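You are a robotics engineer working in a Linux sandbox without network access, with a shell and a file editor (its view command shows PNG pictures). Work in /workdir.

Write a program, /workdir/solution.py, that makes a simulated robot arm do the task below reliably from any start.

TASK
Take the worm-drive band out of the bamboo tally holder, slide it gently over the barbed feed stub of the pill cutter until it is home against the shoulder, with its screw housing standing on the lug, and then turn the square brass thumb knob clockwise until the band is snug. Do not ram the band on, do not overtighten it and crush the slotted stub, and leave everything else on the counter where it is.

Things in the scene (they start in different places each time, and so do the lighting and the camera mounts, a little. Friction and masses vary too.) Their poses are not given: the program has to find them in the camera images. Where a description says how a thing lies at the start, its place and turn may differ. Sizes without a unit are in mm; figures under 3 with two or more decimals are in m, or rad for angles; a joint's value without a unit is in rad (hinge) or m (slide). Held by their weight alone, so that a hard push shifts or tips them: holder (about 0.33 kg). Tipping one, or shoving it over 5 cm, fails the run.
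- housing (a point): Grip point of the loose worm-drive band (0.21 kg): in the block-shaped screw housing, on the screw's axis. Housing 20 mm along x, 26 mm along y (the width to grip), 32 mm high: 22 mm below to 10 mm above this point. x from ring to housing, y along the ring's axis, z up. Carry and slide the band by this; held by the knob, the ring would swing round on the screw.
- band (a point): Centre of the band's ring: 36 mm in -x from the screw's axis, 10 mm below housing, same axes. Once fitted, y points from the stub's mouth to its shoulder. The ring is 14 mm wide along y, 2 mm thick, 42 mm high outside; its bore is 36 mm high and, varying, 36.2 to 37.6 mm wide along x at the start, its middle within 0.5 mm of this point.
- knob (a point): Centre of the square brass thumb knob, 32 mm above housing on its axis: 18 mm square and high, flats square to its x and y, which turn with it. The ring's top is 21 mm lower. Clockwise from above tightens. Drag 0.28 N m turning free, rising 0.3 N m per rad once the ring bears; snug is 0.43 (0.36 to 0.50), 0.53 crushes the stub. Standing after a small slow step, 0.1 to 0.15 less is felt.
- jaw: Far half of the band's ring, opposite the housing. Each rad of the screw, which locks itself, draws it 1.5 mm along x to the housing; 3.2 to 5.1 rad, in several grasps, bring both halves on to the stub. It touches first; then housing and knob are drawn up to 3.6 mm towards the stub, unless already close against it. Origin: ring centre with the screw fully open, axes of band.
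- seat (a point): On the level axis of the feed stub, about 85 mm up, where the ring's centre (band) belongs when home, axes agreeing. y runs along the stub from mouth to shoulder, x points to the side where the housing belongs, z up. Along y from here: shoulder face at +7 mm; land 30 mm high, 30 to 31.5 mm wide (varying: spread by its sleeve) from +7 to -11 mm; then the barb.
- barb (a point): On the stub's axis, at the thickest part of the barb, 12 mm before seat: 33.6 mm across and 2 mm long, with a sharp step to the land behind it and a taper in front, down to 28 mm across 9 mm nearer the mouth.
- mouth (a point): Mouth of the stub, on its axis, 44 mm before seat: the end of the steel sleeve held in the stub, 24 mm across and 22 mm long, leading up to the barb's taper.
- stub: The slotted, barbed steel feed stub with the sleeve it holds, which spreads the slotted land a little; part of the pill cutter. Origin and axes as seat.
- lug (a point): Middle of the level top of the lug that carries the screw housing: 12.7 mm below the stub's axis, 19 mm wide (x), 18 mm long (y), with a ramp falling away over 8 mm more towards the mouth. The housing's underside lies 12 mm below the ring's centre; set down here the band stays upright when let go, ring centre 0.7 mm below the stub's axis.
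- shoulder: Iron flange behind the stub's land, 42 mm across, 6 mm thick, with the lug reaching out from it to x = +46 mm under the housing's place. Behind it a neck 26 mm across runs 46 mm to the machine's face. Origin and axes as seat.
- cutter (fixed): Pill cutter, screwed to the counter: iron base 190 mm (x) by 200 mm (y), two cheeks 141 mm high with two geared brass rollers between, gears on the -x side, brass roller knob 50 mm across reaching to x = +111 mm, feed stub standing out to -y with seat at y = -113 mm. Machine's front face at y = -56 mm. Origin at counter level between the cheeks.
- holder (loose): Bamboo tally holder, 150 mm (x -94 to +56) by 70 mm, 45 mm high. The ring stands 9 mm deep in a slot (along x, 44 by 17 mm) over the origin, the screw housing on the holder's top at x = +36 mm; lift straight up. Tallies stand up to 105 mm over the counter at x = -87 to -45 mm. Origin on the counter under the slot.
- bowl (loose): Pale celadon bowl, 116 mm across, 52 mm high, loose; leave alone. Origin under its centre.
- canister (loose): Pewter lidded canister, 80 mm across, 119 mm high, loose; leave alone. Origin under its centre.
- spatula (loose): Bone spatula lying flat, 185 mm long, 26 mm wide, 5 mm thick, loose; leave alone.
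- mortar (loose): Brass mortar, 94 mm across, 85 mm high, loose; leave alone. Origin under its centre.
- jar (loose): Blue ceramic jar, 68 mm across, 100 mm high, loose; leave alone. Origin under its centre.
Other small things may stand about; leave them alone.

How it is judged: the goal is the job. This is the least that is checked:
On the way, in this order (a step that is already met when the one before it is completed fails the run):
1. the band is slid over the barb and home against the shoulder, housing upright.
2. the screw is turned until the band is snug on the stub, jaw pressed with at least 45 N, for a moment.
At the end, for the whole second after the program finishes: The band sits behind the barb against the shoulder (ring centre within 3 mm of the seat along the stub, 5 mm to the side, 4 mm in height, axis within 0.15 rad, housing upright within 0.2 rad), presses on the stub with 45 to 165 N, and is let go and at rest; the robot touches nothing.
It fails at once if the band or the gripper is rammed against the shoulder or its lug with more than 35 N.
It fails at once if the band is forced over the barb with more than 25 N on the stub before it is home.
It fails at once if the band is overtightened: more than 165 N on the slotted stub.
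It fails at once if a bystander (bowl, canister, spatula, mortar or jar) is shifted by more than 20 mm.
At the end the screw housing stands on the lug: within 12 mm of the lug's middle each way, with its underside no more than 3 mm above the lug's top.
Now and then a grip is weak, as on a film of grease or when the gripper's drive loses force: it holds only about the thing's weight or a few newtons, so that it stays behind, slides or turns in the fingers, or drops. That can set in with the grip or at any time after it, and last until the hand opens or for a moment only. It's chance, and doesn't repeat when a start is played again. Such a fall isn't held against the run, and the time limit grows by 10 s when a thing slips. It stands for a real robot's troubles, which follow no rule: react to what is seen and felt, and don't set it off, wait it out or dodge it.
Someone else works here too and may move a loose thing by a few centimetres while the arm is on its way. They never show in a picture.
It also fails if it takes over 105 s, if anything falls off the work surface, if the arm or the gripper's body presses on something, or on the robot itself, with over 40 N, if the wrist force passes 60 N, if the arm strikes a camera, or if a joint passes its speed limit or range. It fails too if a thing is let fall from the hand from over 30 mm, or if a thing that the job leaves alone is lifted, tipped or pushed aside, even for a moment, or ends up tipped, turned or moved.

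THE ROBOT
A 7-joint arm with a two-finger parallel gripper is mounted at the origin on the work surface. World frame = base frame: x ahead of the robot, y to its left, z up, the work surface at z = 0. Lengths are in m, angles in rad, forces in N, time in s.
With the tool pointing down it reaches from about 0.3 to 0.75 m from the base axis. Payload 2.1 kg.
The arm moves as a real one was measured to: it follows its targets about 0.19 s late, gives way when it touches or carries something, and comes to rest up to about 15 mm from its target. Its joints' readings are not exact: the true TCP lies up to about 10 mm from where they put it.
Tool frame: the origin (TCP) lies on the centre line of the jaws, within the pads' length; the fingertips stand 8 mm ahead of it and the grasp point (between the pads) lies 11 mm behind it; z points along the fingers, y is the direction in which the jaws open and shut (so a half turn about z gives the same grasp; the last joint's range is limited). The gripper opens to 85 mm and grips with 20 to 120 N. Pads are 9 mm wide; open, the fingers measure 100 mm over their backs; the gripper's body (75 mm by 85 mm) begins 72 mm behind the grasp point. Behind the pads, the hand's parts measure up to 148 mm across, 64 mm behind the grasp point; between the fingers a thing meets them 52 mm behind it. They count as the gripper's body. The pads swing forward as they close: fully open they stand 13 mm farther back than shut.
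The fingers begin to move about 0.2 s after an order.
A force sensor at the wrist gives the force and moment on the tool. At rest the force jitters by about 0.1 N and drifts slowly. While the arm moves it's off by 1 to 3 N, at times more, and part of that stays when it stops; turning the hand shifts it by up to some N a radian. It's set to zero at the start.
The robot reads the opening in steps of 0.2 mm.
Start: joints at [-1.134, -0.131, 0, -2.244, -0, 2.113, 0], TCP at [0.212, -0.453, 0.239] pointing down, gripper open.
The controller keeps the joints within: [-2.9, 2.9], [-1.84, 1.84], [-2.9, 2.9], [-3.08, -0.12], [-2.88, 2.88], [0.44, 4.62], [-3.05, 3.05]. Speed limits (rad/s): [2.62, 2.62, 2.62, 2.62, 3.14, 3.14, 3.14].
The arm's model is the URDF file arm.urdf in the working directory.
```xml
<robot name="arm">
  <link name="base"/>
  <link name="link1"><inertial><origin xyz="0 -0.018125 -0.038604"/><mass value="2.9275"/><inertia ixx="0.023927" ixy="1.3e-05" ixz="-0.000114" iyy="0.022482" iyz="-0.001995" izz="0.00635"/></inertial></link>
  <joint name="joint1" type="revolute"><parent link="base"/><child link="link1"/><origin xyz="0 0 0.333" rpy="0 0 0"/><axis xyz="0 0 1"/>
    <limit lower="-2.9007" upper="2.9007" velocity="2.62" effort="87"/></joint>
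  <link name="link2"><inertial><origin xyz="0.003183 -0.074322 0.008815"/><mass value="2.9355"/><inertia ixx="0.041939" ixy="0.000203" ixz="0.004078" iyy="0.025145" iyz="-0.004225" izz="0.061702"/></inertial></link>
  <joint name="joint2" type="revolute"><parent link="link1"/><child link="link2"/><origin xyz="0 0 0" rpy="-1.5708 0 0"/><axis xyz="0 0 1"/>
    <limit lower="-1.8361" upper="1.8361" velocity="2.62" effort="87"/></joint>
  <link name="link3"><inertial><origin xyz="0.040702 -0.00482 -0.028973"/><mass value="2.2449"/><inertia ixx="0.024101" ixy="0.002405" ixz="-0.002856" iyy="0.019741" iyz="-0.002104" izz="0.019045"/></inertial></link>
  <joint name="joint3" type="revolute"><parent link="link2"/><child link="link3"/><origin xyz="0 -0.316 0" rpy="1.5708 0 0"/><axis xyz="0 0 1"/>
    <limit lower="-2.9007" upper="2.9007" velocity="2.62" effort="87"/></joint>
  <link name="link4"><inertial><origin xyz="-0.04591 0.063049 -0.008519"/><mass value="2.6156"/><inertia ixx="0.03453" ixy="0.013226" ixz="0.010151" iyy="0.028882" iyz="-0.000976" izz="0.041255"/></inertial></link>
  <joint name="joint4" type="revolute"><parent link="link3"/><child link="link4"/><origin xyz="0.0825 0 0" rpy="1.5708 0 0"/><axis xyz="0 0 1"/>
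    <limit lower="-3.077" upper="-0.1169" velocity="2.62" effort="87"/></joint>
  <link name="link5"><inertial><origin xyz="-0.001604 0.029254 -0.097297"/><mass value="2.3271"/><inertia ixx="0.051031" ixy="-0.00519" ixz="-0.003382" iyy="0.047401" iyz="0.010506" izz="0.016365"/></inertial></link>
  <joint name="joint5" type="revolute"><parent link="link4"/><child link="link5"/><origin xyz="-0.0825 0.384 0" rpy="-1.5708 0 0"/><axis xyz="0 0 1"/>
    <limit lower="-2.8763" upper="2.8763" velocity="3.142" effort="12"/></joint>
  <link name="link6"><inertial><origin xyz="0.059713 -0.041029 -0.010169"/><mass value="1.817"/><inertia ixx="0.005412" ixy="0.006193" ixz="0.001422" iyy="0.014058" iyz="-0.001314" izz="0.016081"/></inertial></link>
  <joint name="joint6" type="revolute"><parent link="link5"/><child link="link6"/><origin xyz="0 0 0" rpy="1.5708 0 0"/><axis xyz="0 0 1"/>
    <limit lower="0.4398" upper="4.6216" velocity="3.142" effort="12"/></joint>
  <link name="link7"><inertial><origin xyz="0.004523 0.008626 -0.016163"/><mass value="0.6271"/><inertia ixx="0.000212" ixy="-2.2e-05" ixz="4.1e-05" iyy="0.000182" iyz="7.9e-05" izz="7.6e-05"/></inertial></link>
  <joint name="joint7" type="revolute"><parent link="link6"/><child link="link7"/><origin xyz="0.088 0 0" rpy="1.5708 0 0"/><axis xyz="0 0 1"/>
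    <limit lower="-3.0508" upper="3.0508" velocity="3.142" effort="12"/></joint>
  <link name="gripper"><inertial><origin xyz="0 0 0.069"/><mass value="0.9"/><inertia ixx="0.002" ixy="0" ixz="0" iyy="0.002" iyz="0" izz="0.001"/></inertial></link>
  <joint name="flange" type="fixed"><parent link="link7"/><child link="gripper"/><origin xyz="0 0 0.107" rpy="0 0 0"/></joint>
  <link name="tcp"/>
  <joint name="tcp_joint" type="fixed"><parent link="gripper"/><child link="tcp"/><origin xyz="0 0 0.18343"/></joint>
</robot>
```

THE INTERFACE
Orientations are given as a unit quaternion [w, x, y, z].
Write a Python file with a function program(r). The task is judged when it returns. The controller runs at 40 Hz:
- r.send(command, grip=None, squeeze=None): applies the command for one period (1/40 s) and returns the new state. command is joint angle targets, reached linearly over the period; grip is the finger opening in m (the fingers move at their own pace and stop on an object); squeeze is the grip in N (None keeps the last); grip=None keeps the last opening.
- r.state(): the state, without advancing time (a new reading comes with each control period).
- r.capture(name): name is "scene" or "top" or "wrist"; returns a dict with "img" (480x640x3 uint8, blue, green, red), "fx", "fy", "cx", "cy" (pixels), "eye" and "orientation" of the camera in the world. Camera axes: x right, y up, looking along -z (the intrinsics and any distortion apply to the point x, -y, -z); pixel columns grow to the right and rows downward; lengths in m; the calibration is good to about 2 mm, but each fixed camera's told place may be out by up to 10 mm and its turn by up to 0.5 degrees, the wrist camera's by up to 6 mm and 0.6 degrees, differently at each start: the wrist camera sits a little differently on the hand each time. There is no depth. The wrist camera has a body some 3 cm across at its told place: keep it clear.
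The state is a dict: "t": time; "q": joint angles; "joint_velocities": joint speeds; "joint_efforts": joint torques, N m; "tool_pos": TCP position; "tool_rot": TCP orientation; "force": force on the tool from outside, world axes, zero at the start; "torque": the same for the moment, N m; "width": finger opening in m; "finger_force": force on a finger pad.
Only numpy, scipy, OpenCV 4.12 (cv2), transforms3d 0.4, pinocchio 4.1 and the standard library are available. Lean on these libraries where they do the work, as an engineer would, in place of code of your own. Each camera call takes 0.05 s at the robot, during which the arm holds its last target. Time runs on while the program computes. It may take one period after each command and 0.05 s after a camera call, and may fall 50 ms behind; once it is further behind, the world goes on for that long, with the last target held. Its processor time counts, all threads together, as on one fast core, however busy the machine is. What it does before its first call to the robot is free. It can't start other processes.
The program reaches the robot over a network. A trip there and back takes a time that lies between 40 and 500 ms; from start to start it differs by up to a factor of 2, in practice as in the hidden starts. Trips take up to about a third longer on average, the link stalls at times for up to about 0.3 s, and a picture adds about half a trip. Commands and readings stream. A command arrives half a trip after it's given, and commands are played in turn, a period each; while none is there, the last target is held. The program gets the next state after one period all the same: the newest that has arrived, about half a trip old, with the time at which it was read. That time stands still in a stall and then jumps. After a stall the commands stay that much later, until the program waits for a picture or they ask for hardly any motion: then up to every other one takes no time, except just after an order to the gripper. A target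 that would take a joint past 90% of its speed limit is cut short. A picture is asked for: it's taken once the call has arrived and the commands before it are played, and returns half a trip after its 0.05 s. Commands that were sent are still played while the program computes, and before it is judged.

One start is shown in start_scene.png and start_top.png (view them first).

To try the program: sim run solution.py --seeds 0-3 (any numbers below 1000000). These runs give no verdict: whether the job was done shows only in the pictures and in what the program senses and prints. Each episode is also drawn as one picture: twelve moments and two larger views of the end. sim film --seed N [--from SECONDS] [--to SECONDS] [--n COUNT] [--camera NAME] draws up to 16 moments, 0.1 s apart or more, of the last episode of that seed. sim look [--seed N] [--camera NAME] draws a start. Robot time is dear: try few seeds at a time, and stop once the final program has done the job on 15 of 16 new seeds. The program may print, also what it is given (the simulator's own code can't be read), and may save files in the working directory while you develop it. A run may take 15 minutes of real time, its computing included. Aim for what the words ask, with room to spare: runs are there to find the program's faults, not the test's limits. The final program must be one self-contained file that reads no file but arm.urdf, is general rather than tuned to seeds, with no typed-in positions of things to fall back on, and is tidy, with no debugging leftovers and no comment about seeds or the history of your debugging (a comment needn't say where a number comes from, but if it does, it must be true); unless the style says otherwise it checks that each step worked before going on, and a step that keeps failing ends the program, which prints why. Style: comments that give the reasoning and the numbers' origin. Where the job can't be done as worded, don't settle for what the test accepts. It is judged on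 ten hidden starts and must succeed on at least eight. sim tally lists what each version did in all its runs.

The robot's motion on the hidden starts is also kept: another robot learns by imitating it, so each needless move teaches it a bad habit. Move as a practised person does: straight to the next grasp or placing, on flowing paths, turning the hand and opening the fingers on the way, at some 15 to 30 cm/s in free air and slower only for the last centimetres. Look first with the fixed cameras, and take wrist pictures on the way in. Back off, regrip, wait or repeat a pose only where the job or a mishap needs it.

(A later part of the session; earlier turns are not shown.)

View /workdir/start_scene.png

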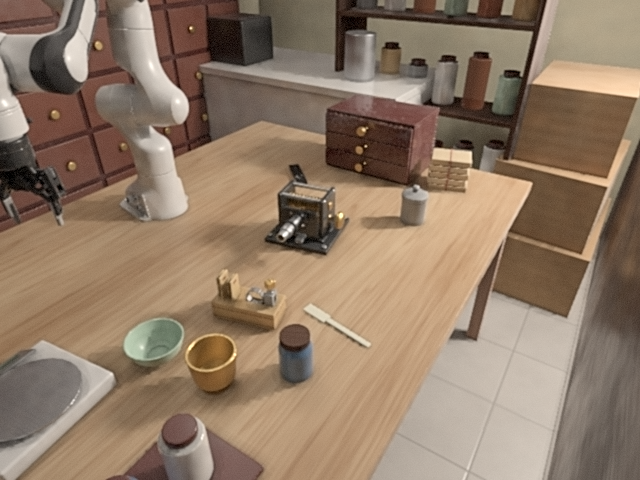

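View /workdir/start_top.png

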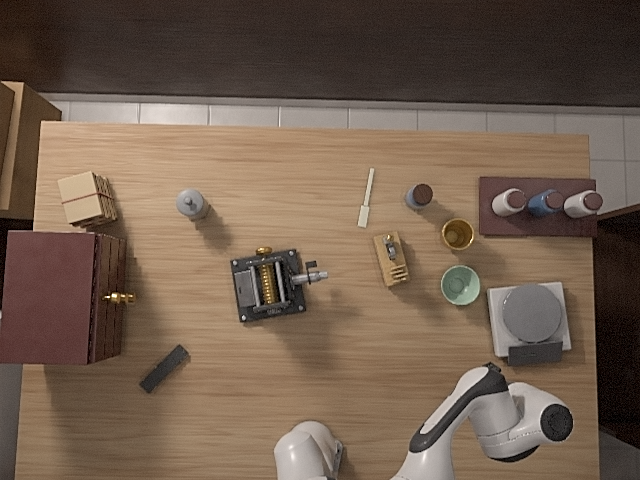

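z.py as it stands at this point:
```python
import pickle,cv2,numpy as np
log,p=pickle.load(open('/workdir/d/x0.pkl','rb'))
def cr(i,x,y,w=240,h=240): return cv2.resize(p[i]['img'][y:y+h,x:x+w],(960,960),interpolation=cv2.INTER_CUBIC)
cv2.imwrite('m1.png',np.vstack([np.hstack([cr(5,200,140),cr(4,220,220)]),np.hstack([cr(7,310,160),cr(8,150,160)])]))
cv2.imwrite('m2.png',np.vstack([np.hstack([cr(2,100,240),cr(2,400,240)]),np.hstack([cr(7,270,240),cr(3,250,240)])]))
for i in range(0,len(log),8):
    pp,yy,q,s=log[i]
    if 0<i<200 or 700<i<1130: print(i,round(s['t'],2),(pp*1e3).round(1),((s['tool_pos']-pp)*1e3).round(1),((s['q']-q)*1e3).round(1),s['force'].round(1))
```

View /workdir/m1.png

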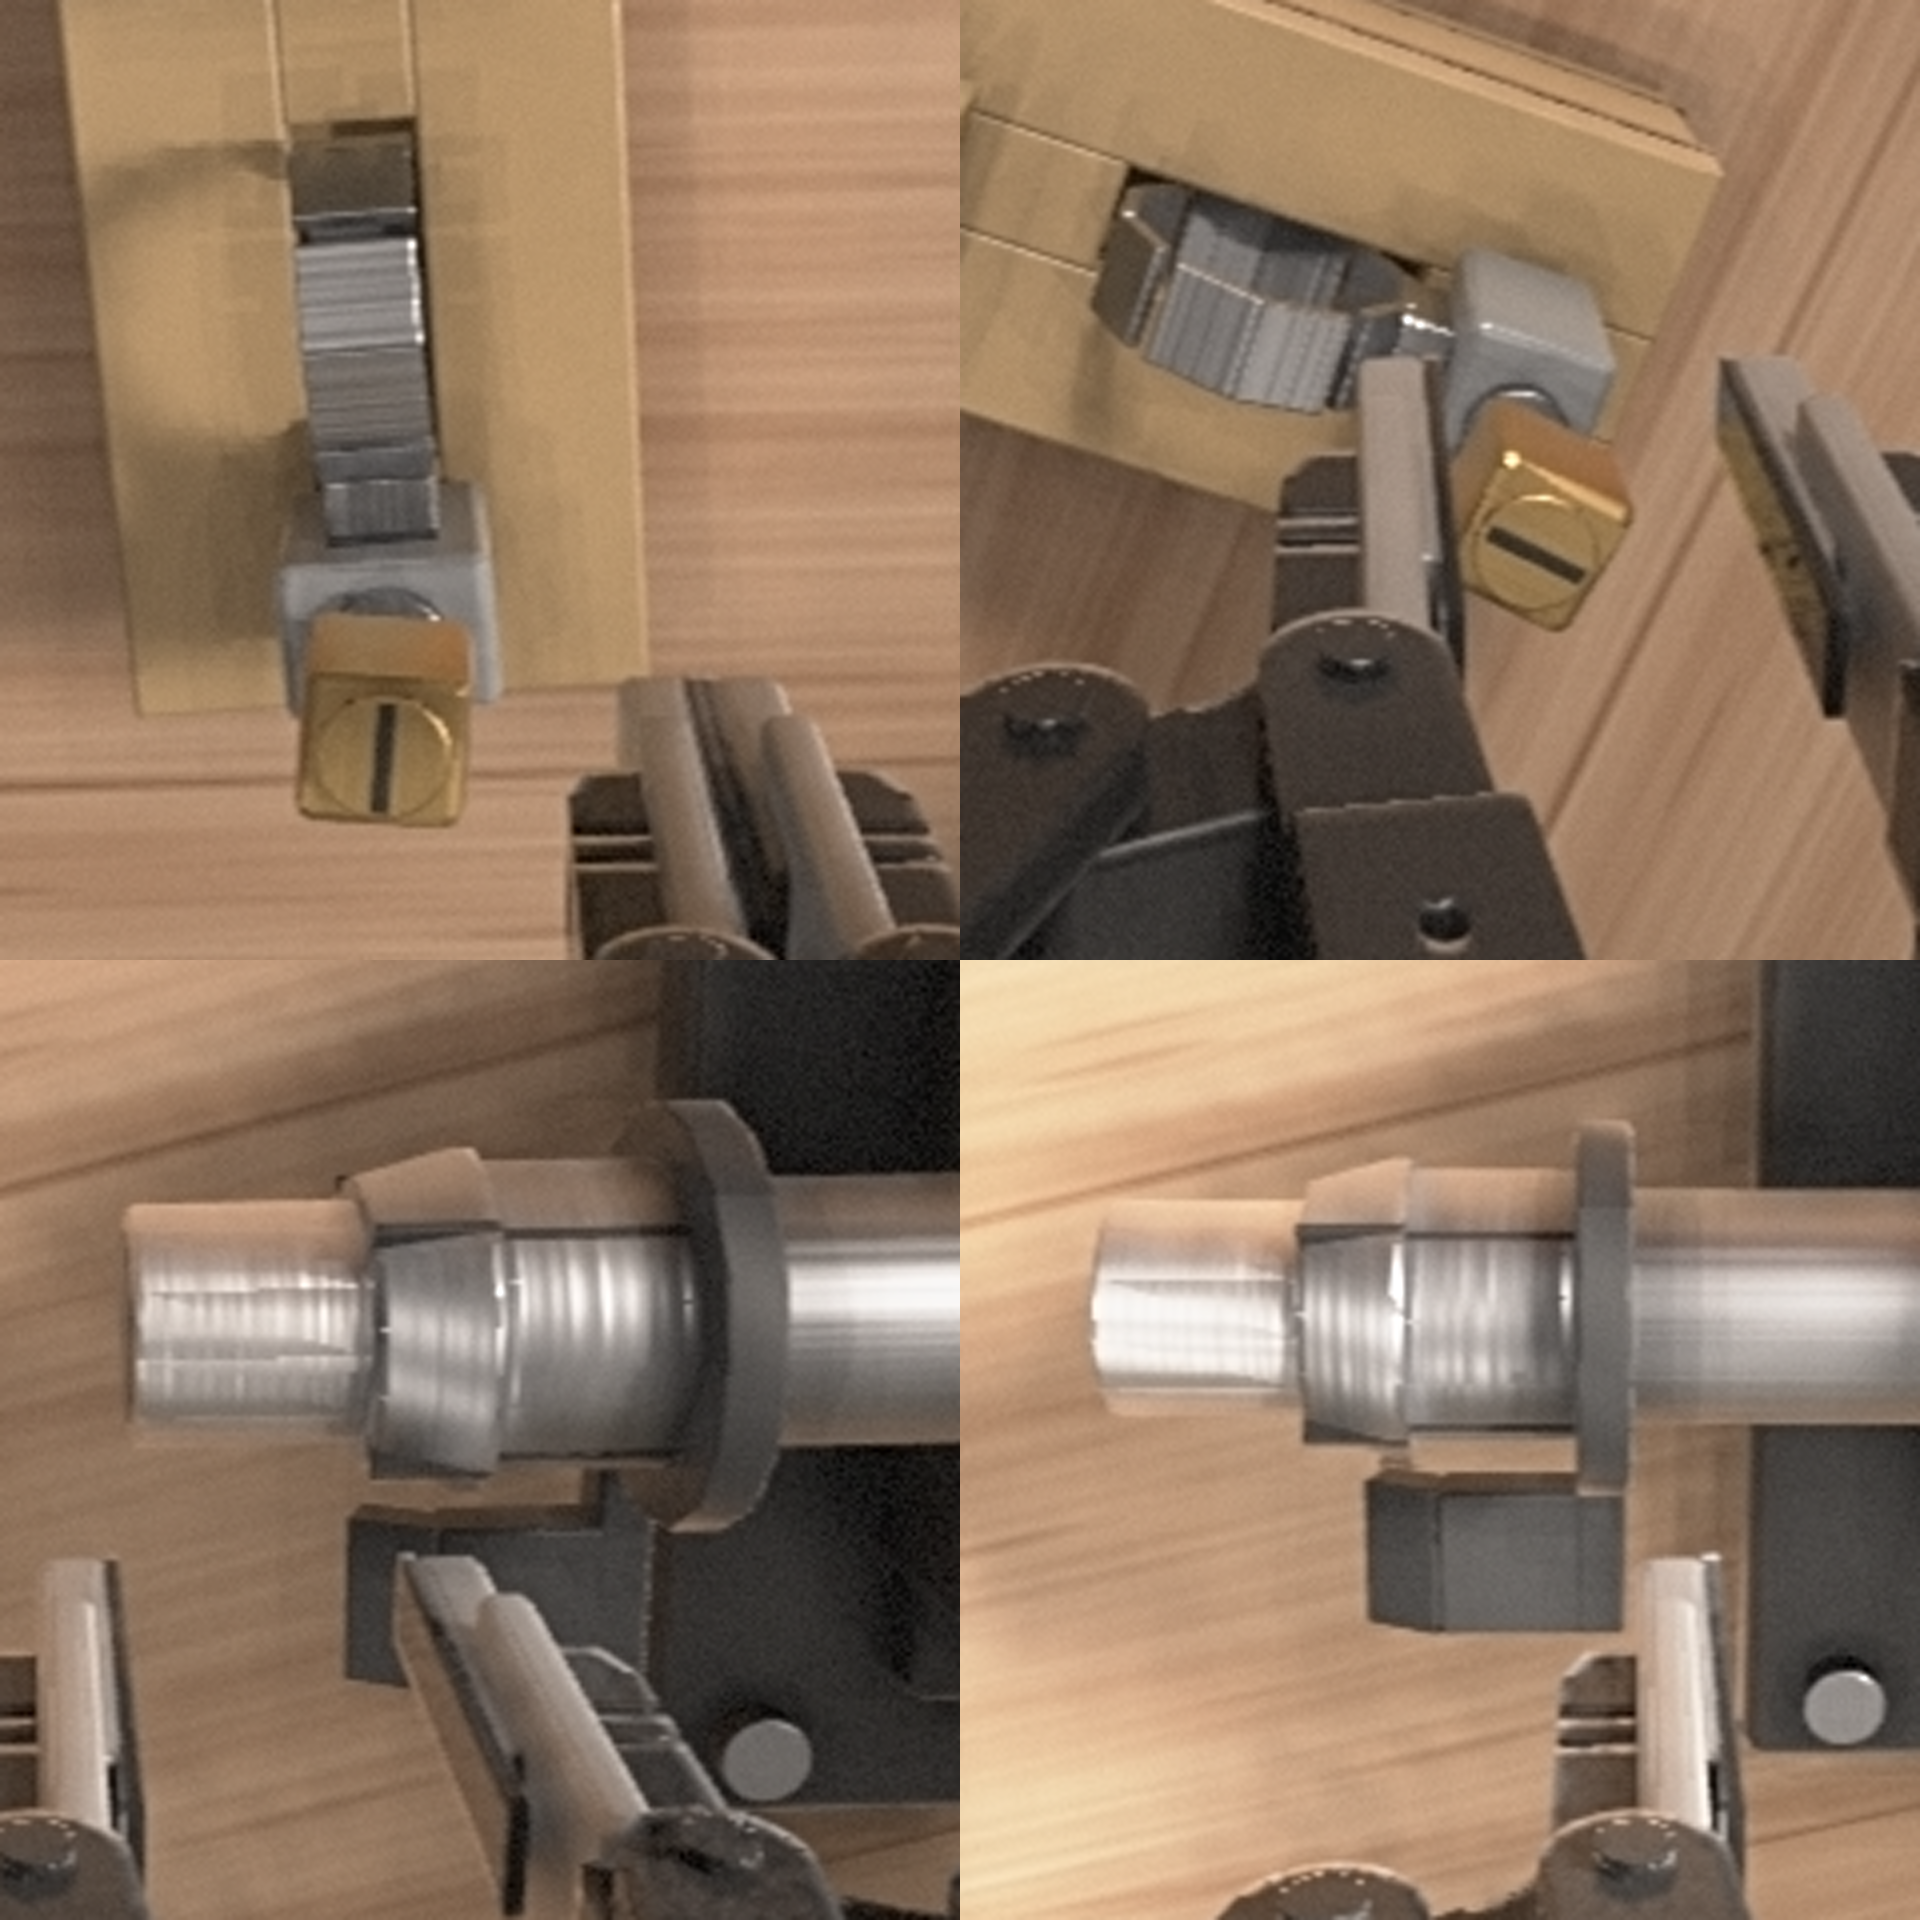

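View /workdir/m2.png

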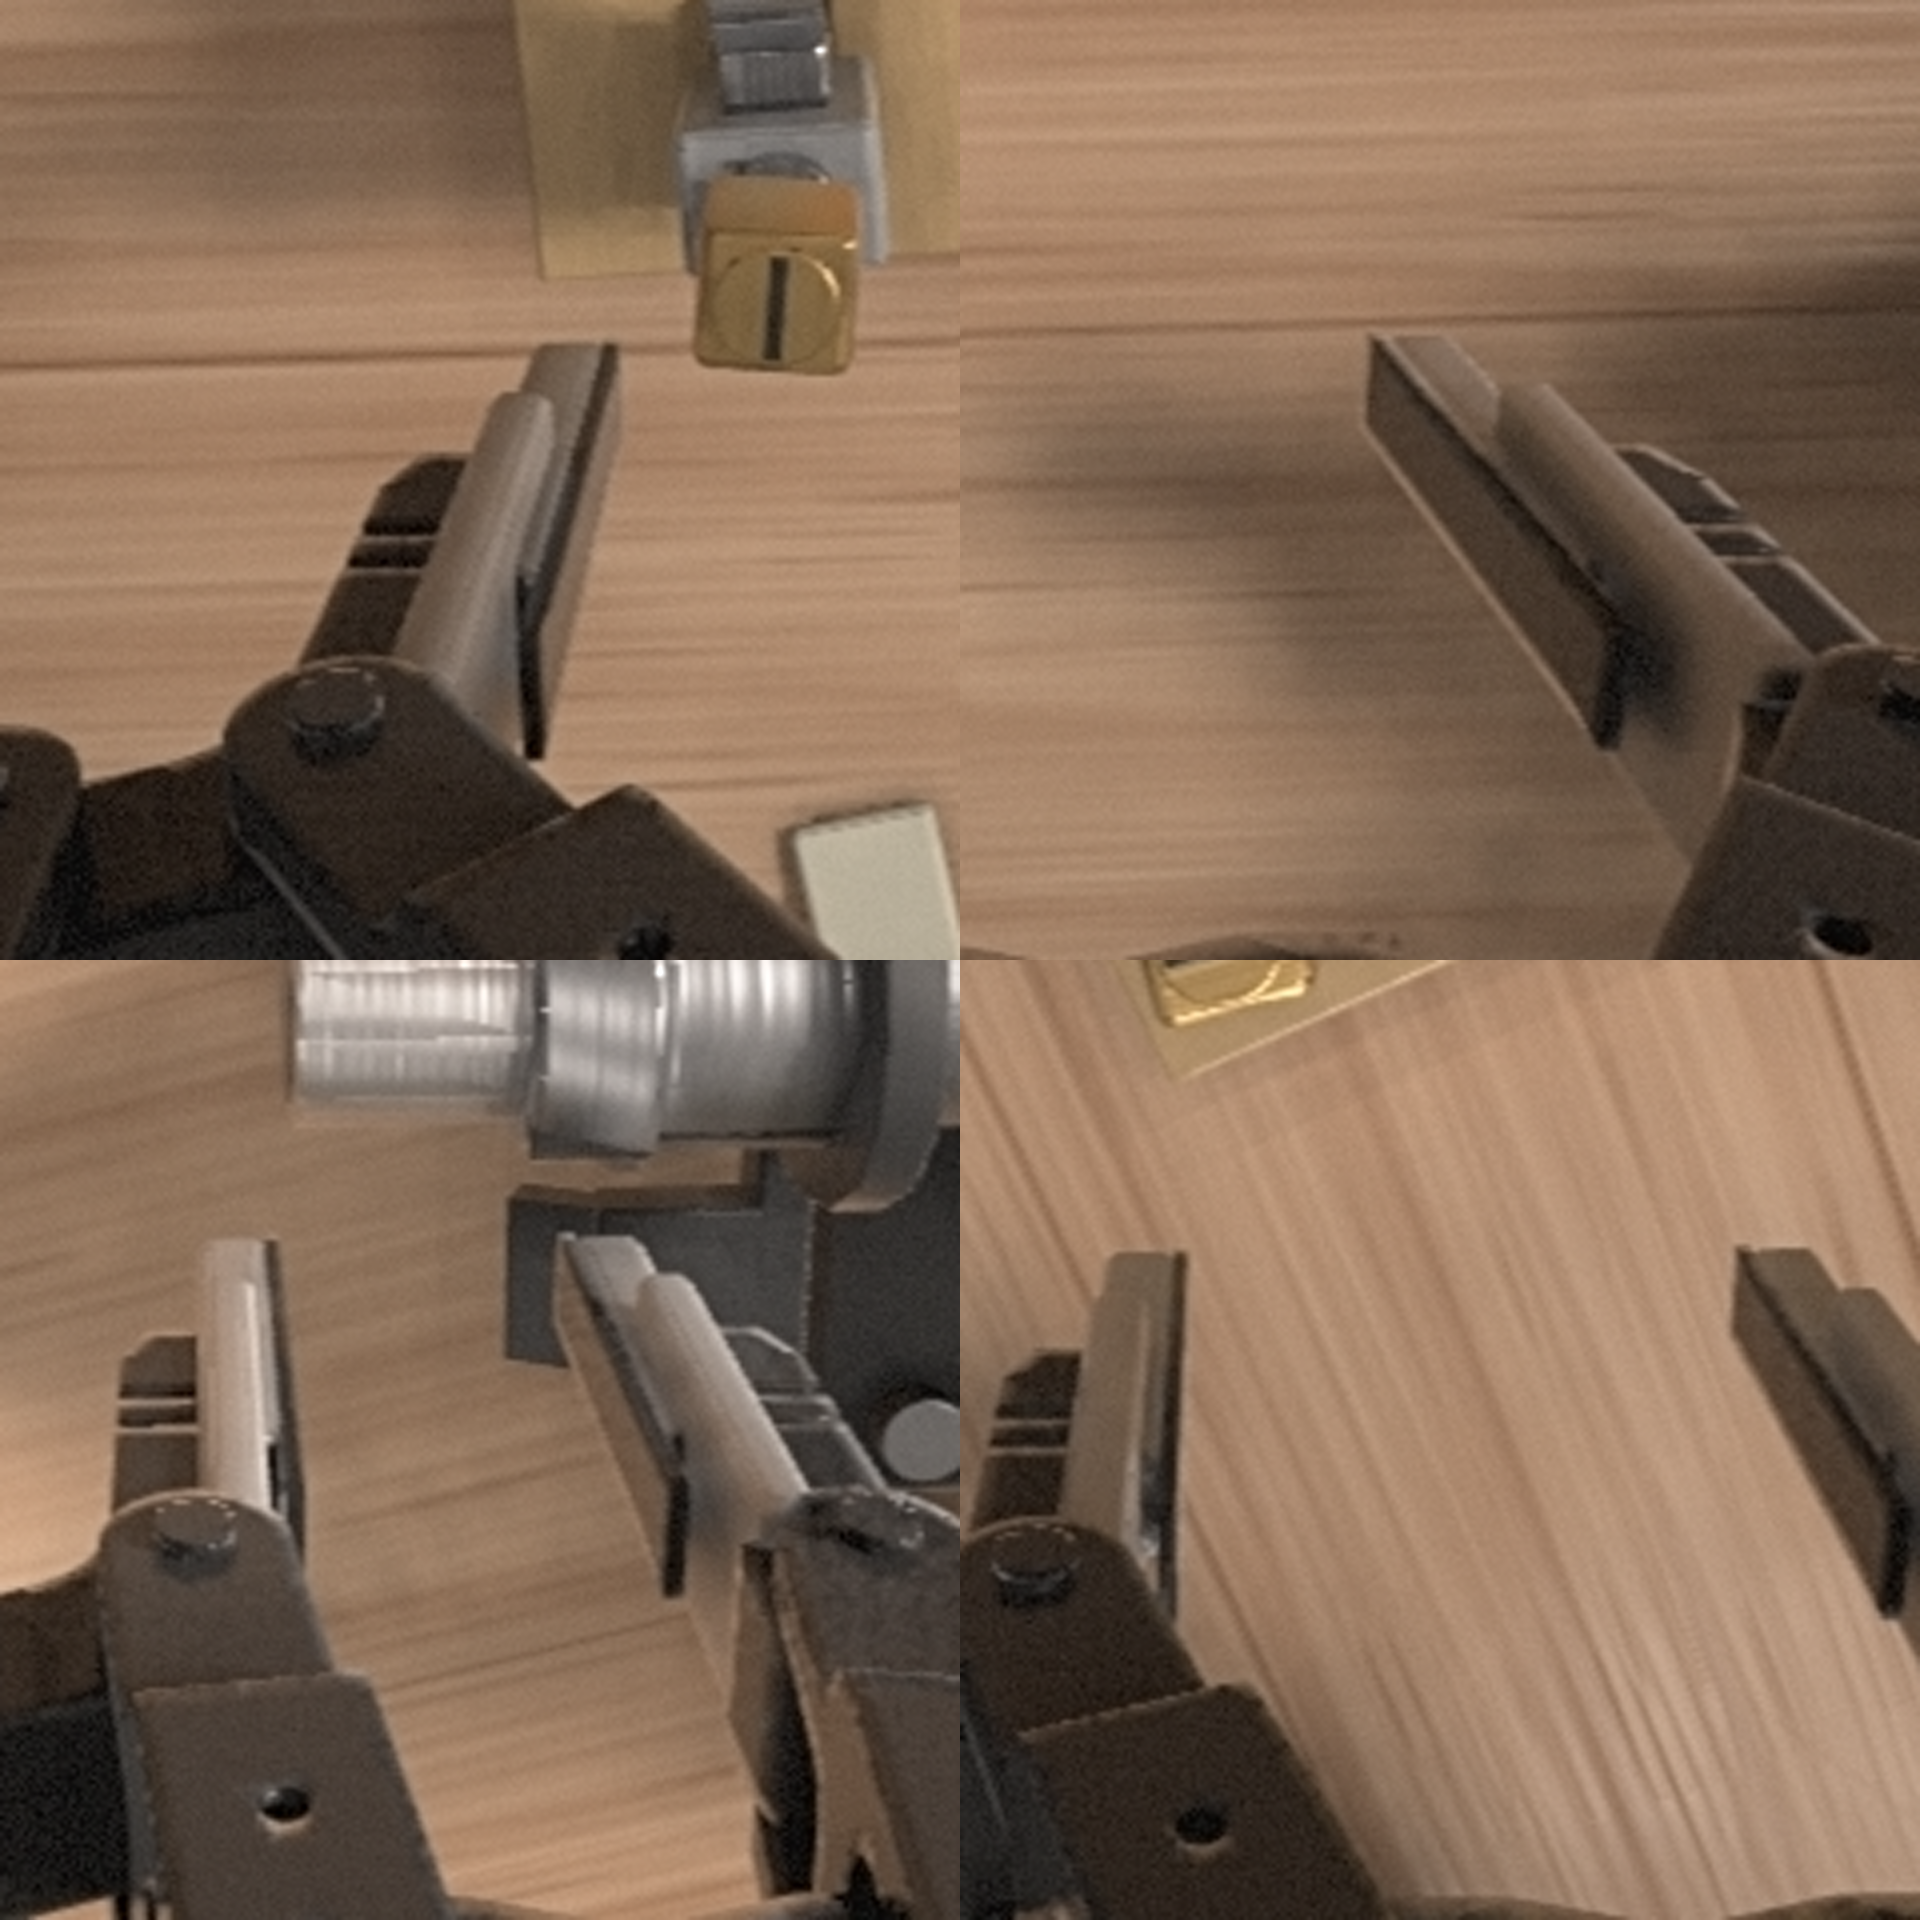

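```bash
cd /workdir; cat > z.py <<'E'
import pickle,cv2,numpy as np,pinocchio as pin
np.set_printoptions(linewidth=200,suppress=True,precision=2)
log,p=pickle.load(open('/workdir/d/x0.pkl','rb'))
M=pin.buildModelFromUrdf('arm.urdf'); D=M.createData(); F=M.getFrameId('tcp'); G=M.getFrameId('gripper')
Kq=np.diag([40,30,50,25,35,25,10.])
for i in list(range(100,140,12))+list(range(790,1250,12)):
    pp,yy,q,s=log[i]
    J=pin.computeFrameJacobian(M,D,s['q'],G,pin.LOCAL_WORLD_ALIGNED)
    K=J.T@np.diag([750,750,750,15,15,15.])@J+Kq
    print(i,s['joint_efforts']-pin.computeGeneralizedGravity(M,D,s['q']),K@(q-s['q']),s['joint_velocities']*1e3//1)
print([round(l[3]['t'],3) for l in log[:60]])
E
python3 z.py
```

```text
100 [ 0.45 -0.59 -0.85  1.44 -0.14 -0.05 -0.4 ] [ 0.06 -1.05 -1.28  2.81 -0.22  0.34 -0.53] [  0.  28.  -9.  33.   0.   0. -33.]
112 [ 0.62 -0.27 -0.61  1.45 -0.14 -0.08 -0.4 ] [ 0.47 -0.9  -0.76  2.38 -0.17  0.21 -0.45] [-1. -1.  0.  1. -1.  0. -2.]
124 [ 0.63 -0.26 -0.61  1.46 -0.14 -0.07 -0.4 ] [ 0.47 -0.89 -0.77  2.37 -0.17  0.21 -0.45] [-1.  0. -1. -1.  0. -1.  0.]
136 [ 0.62 -0.27 -0.61  1.46 -0.14 -0.07 -0.4 ] [ 0.47 -0.89 -0.77  2.37 -0.17  0.21 -0.45] [-1. -1. -1. -1. -1.  0. -1.]
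790 [-0.33 -0.87 -0.31  0.12 -0.16  0.59 -0.3 ] [-0.71 -1.38 -0.73  0.34 -0.17  0.64 -0.36] [-1.  0. -1. -1. -2. -1. -1.]
802 [-0.33 -0.88 -0.31  0.12 -0.16  0.6  -0.31] [-0.71 -1.72 -0.73  0.57 -0.17  0.65 -0.36] [ 0. -1.  0. -1. -2.  0.  0.]
814 [-0.33 -1.   -0.31  0.19 -0.16  0.59 -0.3 ] [-0.71 -3.03 -0.73  1.42 -0.17  0.69 -0.36] [-1.  0.  0. -1.  0.  1.  0.]
826 [-0.33 -1.57 -0.3   0.54 -0.15  0.55 -0.3 ] [-0.71 -3.93 -0.73  2.01 -0.17  0.71 -0.36] [-1. -1.  0.  0. -1. -1. -1.]
838 [-0.31 -2.26 -0.29  0.98 -0.16  0.51 -0.31] [-0.71 -3.97 -0.73  2.04 -0.17  0.71 -0.36] [-1. -1. -1. -1. -1.  0. -1.]
850 [-0.31 -2.37 -0.3   1.05 -0.16  0.51 -0.31] [-0.71 -3.97 -0.73  2.04 -0.17  0.71 -0.36] [ 0.  0.  0.  0. -1. -1. -1.]
862 [-0.31 -2.35 -0.29  1.04 -0.15  0.5  -0.3 ] [-0.71 -3.97 -0.73  2.04 -0.17  0.71 -0.36] [ 0.  0. -2. -1.  0. -1.  0.]
874 [-0.31 -2.35 -0.29  1.04 -0.15  0.5  -0.31] [-0.71 -3.97 -0.73  2.04 -0.17  0.71 -0.36] [-1.  0. -1. -1.  0.  0. -1.]
886 [-0.31 -2.34 -0.29  1.04 -0.15  0.5  -0.31] [-0.72 -3.96 -0.74  2.1  -0.17  0.72 -0.36] [ 0.  0.  0. -1.  0. -1.  0.]
898 [-0.31 -2.36 -0.3   1.06 -0.15  0.52 -0.31] [-0.85 -3.85 -0.84  2.77 -0.17  0.81 -0.36] [ 0.  0.  0. -1.  0.  0.  0.]
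910 [-0.38 -2.23 -0.34  1.46 -0.15  0.51 -0.31] [-0.99 -3.72 -0.96  3.54 -0.18  0.9  -0.36] [-1. -1.  0.  0.  0. -1. -1.]
922 [-0.46 -1.57 -0.41  1.41 -0.16  0.36 -0.31] [-1.01 -3.11 -0.98  3.03 -0.18  0.74 -0.37] [-1.  0. -1. 13.  0. -1.  0.]
934 [-0.48 -1.35 -0.42  1.39 -0.15  0.31 -0.32] [-1.01 -2.56 -0.98  2.44 -0.18  0.58 -0.37] [-1.  0.  0.  2. -1.  0. -1.]
946 [-0.48 -1.37 -0.41  1.41 -0.15  0.3  -0.31] [-1.01 -2.54 -0.98  2.42 -0.18  0.58 -0.37] [-1.  0. -1. -1. -1. -1. -1.]
958 [-0.48 -1.37 -0.42  1.41 -0.16  0.32 -0.31] [-1.01 -2.54 -0.98  2.42 -0.18  0.58 -0.37] [-1. -1. -1.  0.  0.  0. -1.]
970 [-0.48 -1.36 -0.42  1.4  -0.15  0.31 -0.32] [-1.   -2.54 -0.97  2.42 -0.18  0.58 -0.37] [ 0.  0. -1. -1. -1. -1. -1.]
982 [-0.46 -1.38 -0.4   1.41 -0.16  0.31 -0.32] [-0.28 -2.53 -0.37  2.47 -0.16  0.58 -0.34] [-1. -1. -1. -1.  0. -1.  0.]
994 [ 0.08 -1.34  0.01  1.44 -0.14  0.31 -0.28] [ 1.12 -2.51  0.8   2.55 -0.11  0.59 -0.3 ] [ 0.  0.  0.  0.  0. -1.  0.]
1006 [ 0.59 -1.29  0.39  1.41 -0.13  0.28 -0.26] [ 1.65 -2.41  1.23  2.5  -0.09  0.57 -0.29] [ 0. -1. -1.  0. -1. -2. -1.]
1018 [ 1.   -1.24  0.7   1.43 -0.1   0.28 -0.23] [ 1.6  -2.37  1.19  2.45 -0.09  0.56 -0.29] [ 2.  0.  1.  1.  0. -1. -1.]
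1030 [ 0.9  -1.24  0.62  1.43 -0.1   0.28 -0.22] [ 1.36 -2.35  0.99  2.42 -0.09  0.55 -0.28] [ 0.  0. -1.  0. -1.  0. -1.]
1042 [ 0.9  -1.24  0.62  1.42 -0.1   0.27 -0.22] [ 1.36 -2.35  0.99  2.42 -0.09  0.55 -0.28] [-1. -1. -1. -1.  0. -1.  1.]
1054 [ 0.9  -1.24  0.62  1.42 -0.11  0.27 -0.23] [ 1.36 -2.35  0.99  2.42 -0.09  0.55 -0.28] [-1.  0. -1. -1. -1.  0.  0.]
1066 [ 0.9  -1.23  0.61  1.42 -0.1   0.27 -0.23] [ 1.14 -2.35  0.81  2.41 -0.1   0.55 -0.28] [-1.  0. -1.  0.  0.  0.  0.]
1078 [ 0.69 -1.24  0.47  1.4  -0.12  0.27 -0.22] [-0.2  -2.36 -0.31  2.31 -0.14  0.54 -0.32] [ 0. -1. -1. -1.  0.  0. -1.]
1090 [-0.15 -1.27 -0.18  1.33 -0.14  0.27 -0.28] [-2.72 -2.39 -2.4   2.14 -0.23  0.52 -0.4 ] [ 0. -1.  0. -1.  0.  1. -1.]
1102 [-0.76 -1.3  -0.66  1.22 -0.19  0.29 -0.41] [-4.91 -2.42 -4.22  1.95 -0.32  0.49 -0.51] [-23.  -1.   0.  -1.   0.  -1.  -7.]
1114 [-0.44 -1.34 -0.41  1.09 -0.2   0.27 -0.39] [-4.09 -2.45 -3.54  1.82 -0.32  0.47 -0.54] [-32.   0.  -1.  -1.  -1.   1. -30.]
1126 [-0.4  -1.37 -0.39  1.03 -0.19  0.28 -0.4 ] [-3.22 -2.46 -2.81  1.76 -0.29  0.47 -0.52] [-25.   1.  -1.   0.   0.   0. -24.]
1138 [-0.44 -1.38 -0.4   0.98 -0.19  0.27 -0.39] [-1.35 -2.46 -1.26  1.75 -0.23  0.47 -0.47] [-3. -1.  0. -1. -1. -1. -5.]
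1150 [-0.44 -1.37 -0.39  0.96 -0.19  0.27 -0.39] [-1.03 -2.46 -0.99  1.75 -0.21  0.47 -0.45] [-2. -1. -1. -2.  0.  0. -3.]
1162 [-0.46 -1.37 -0.39  0.96 -0.19  0.28 -0.41] [-1.01 -2.46 -0.97  1.75 -0.21  0.47 -0.45] [ 0. -1. -1. -1.  0. -1. -1.]
1174 [-0.46 -1.39 -0.4   0.96 -0.2   0.27 -0.39] [-1.01 -2.46 -0.97  1.75 -0.21  0.47 -0.45] [ 0. -1. -1. -1.  0.  0. -1.]
1186 [-0.46 -1.38 -0.41  0.96 -0.19  0.28 -0.39] [-0.96 -2.47 -0.93  1.76 -0.21  0.47 -0.45] [-1. -1.  0.  0.  0. -1.  0.]
1198 [-0.38 -1.4  -0.34  0.99 -0.2   0.28 -0.39] [ 3.66 -3.72  2.91  3.06 -0.06  0.56 -0.31] [ 0. -1. -1. -1.  0. -1. -1.]
1210 [ 1.26 -1.81  0.91  1.46 -0.14  0.24 -0.3 ] [17.2  -7.34 14.18  7.17  0.4   0.86  0.09] [ 2.  0.  0.  0. -1. -1. -1.]
1222 [ 1.94 -1.98  1.53  1.62  0.19 -0.4   0.43] [26.65 -9.83 21.99 10.68  0.9   0.79  0.81] [127.  -1.   0.  52.   0.   0.  36.]
1234 [ 0.84 -1.48  0.71  1.51  0.16 -0.6   0.39] [19.22 -7.7  15.69  9.16  0.81  0.24  0.87] [169.  -1.   1.  99.  -1. -91. 158.]
1246 [ 0.18 -0.58  0.1   1.27  0.13 -0.62  0.39] [ 6.46 -3.4   5.09  4.74  0.39 -0.16  0.54] [103.  -1.  -1.  74.   0. -73. 101.]
[0.208, 0.233, 0.258, 0.267, 0.267, 0.333, 0.358, 0.4, 0.417, 0.442, 0.458, 0.483, 0.5, 0.525, 0.575, 0.592, 0.625, 0.65, 0.658, 0.683, 0.708, 0.717, 0.767, 0.783, 0.8, 0.85, 0.867, 0.875, 0.9, 0.925, 0.967, 1.0, 1.025, 1.05, 1.067, 1.075, 1.1, 1.142, 1.175, 1.192, 1.217, 1.25, 1.275, 1.275, 1.3, 1.342, 1.358, 1.383, 1.417, 1.442, 1.467, 1.492, 1.517, 1.525, 1.542, 1.592, 1.608, 1.625, 1.667, 1.692]
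```

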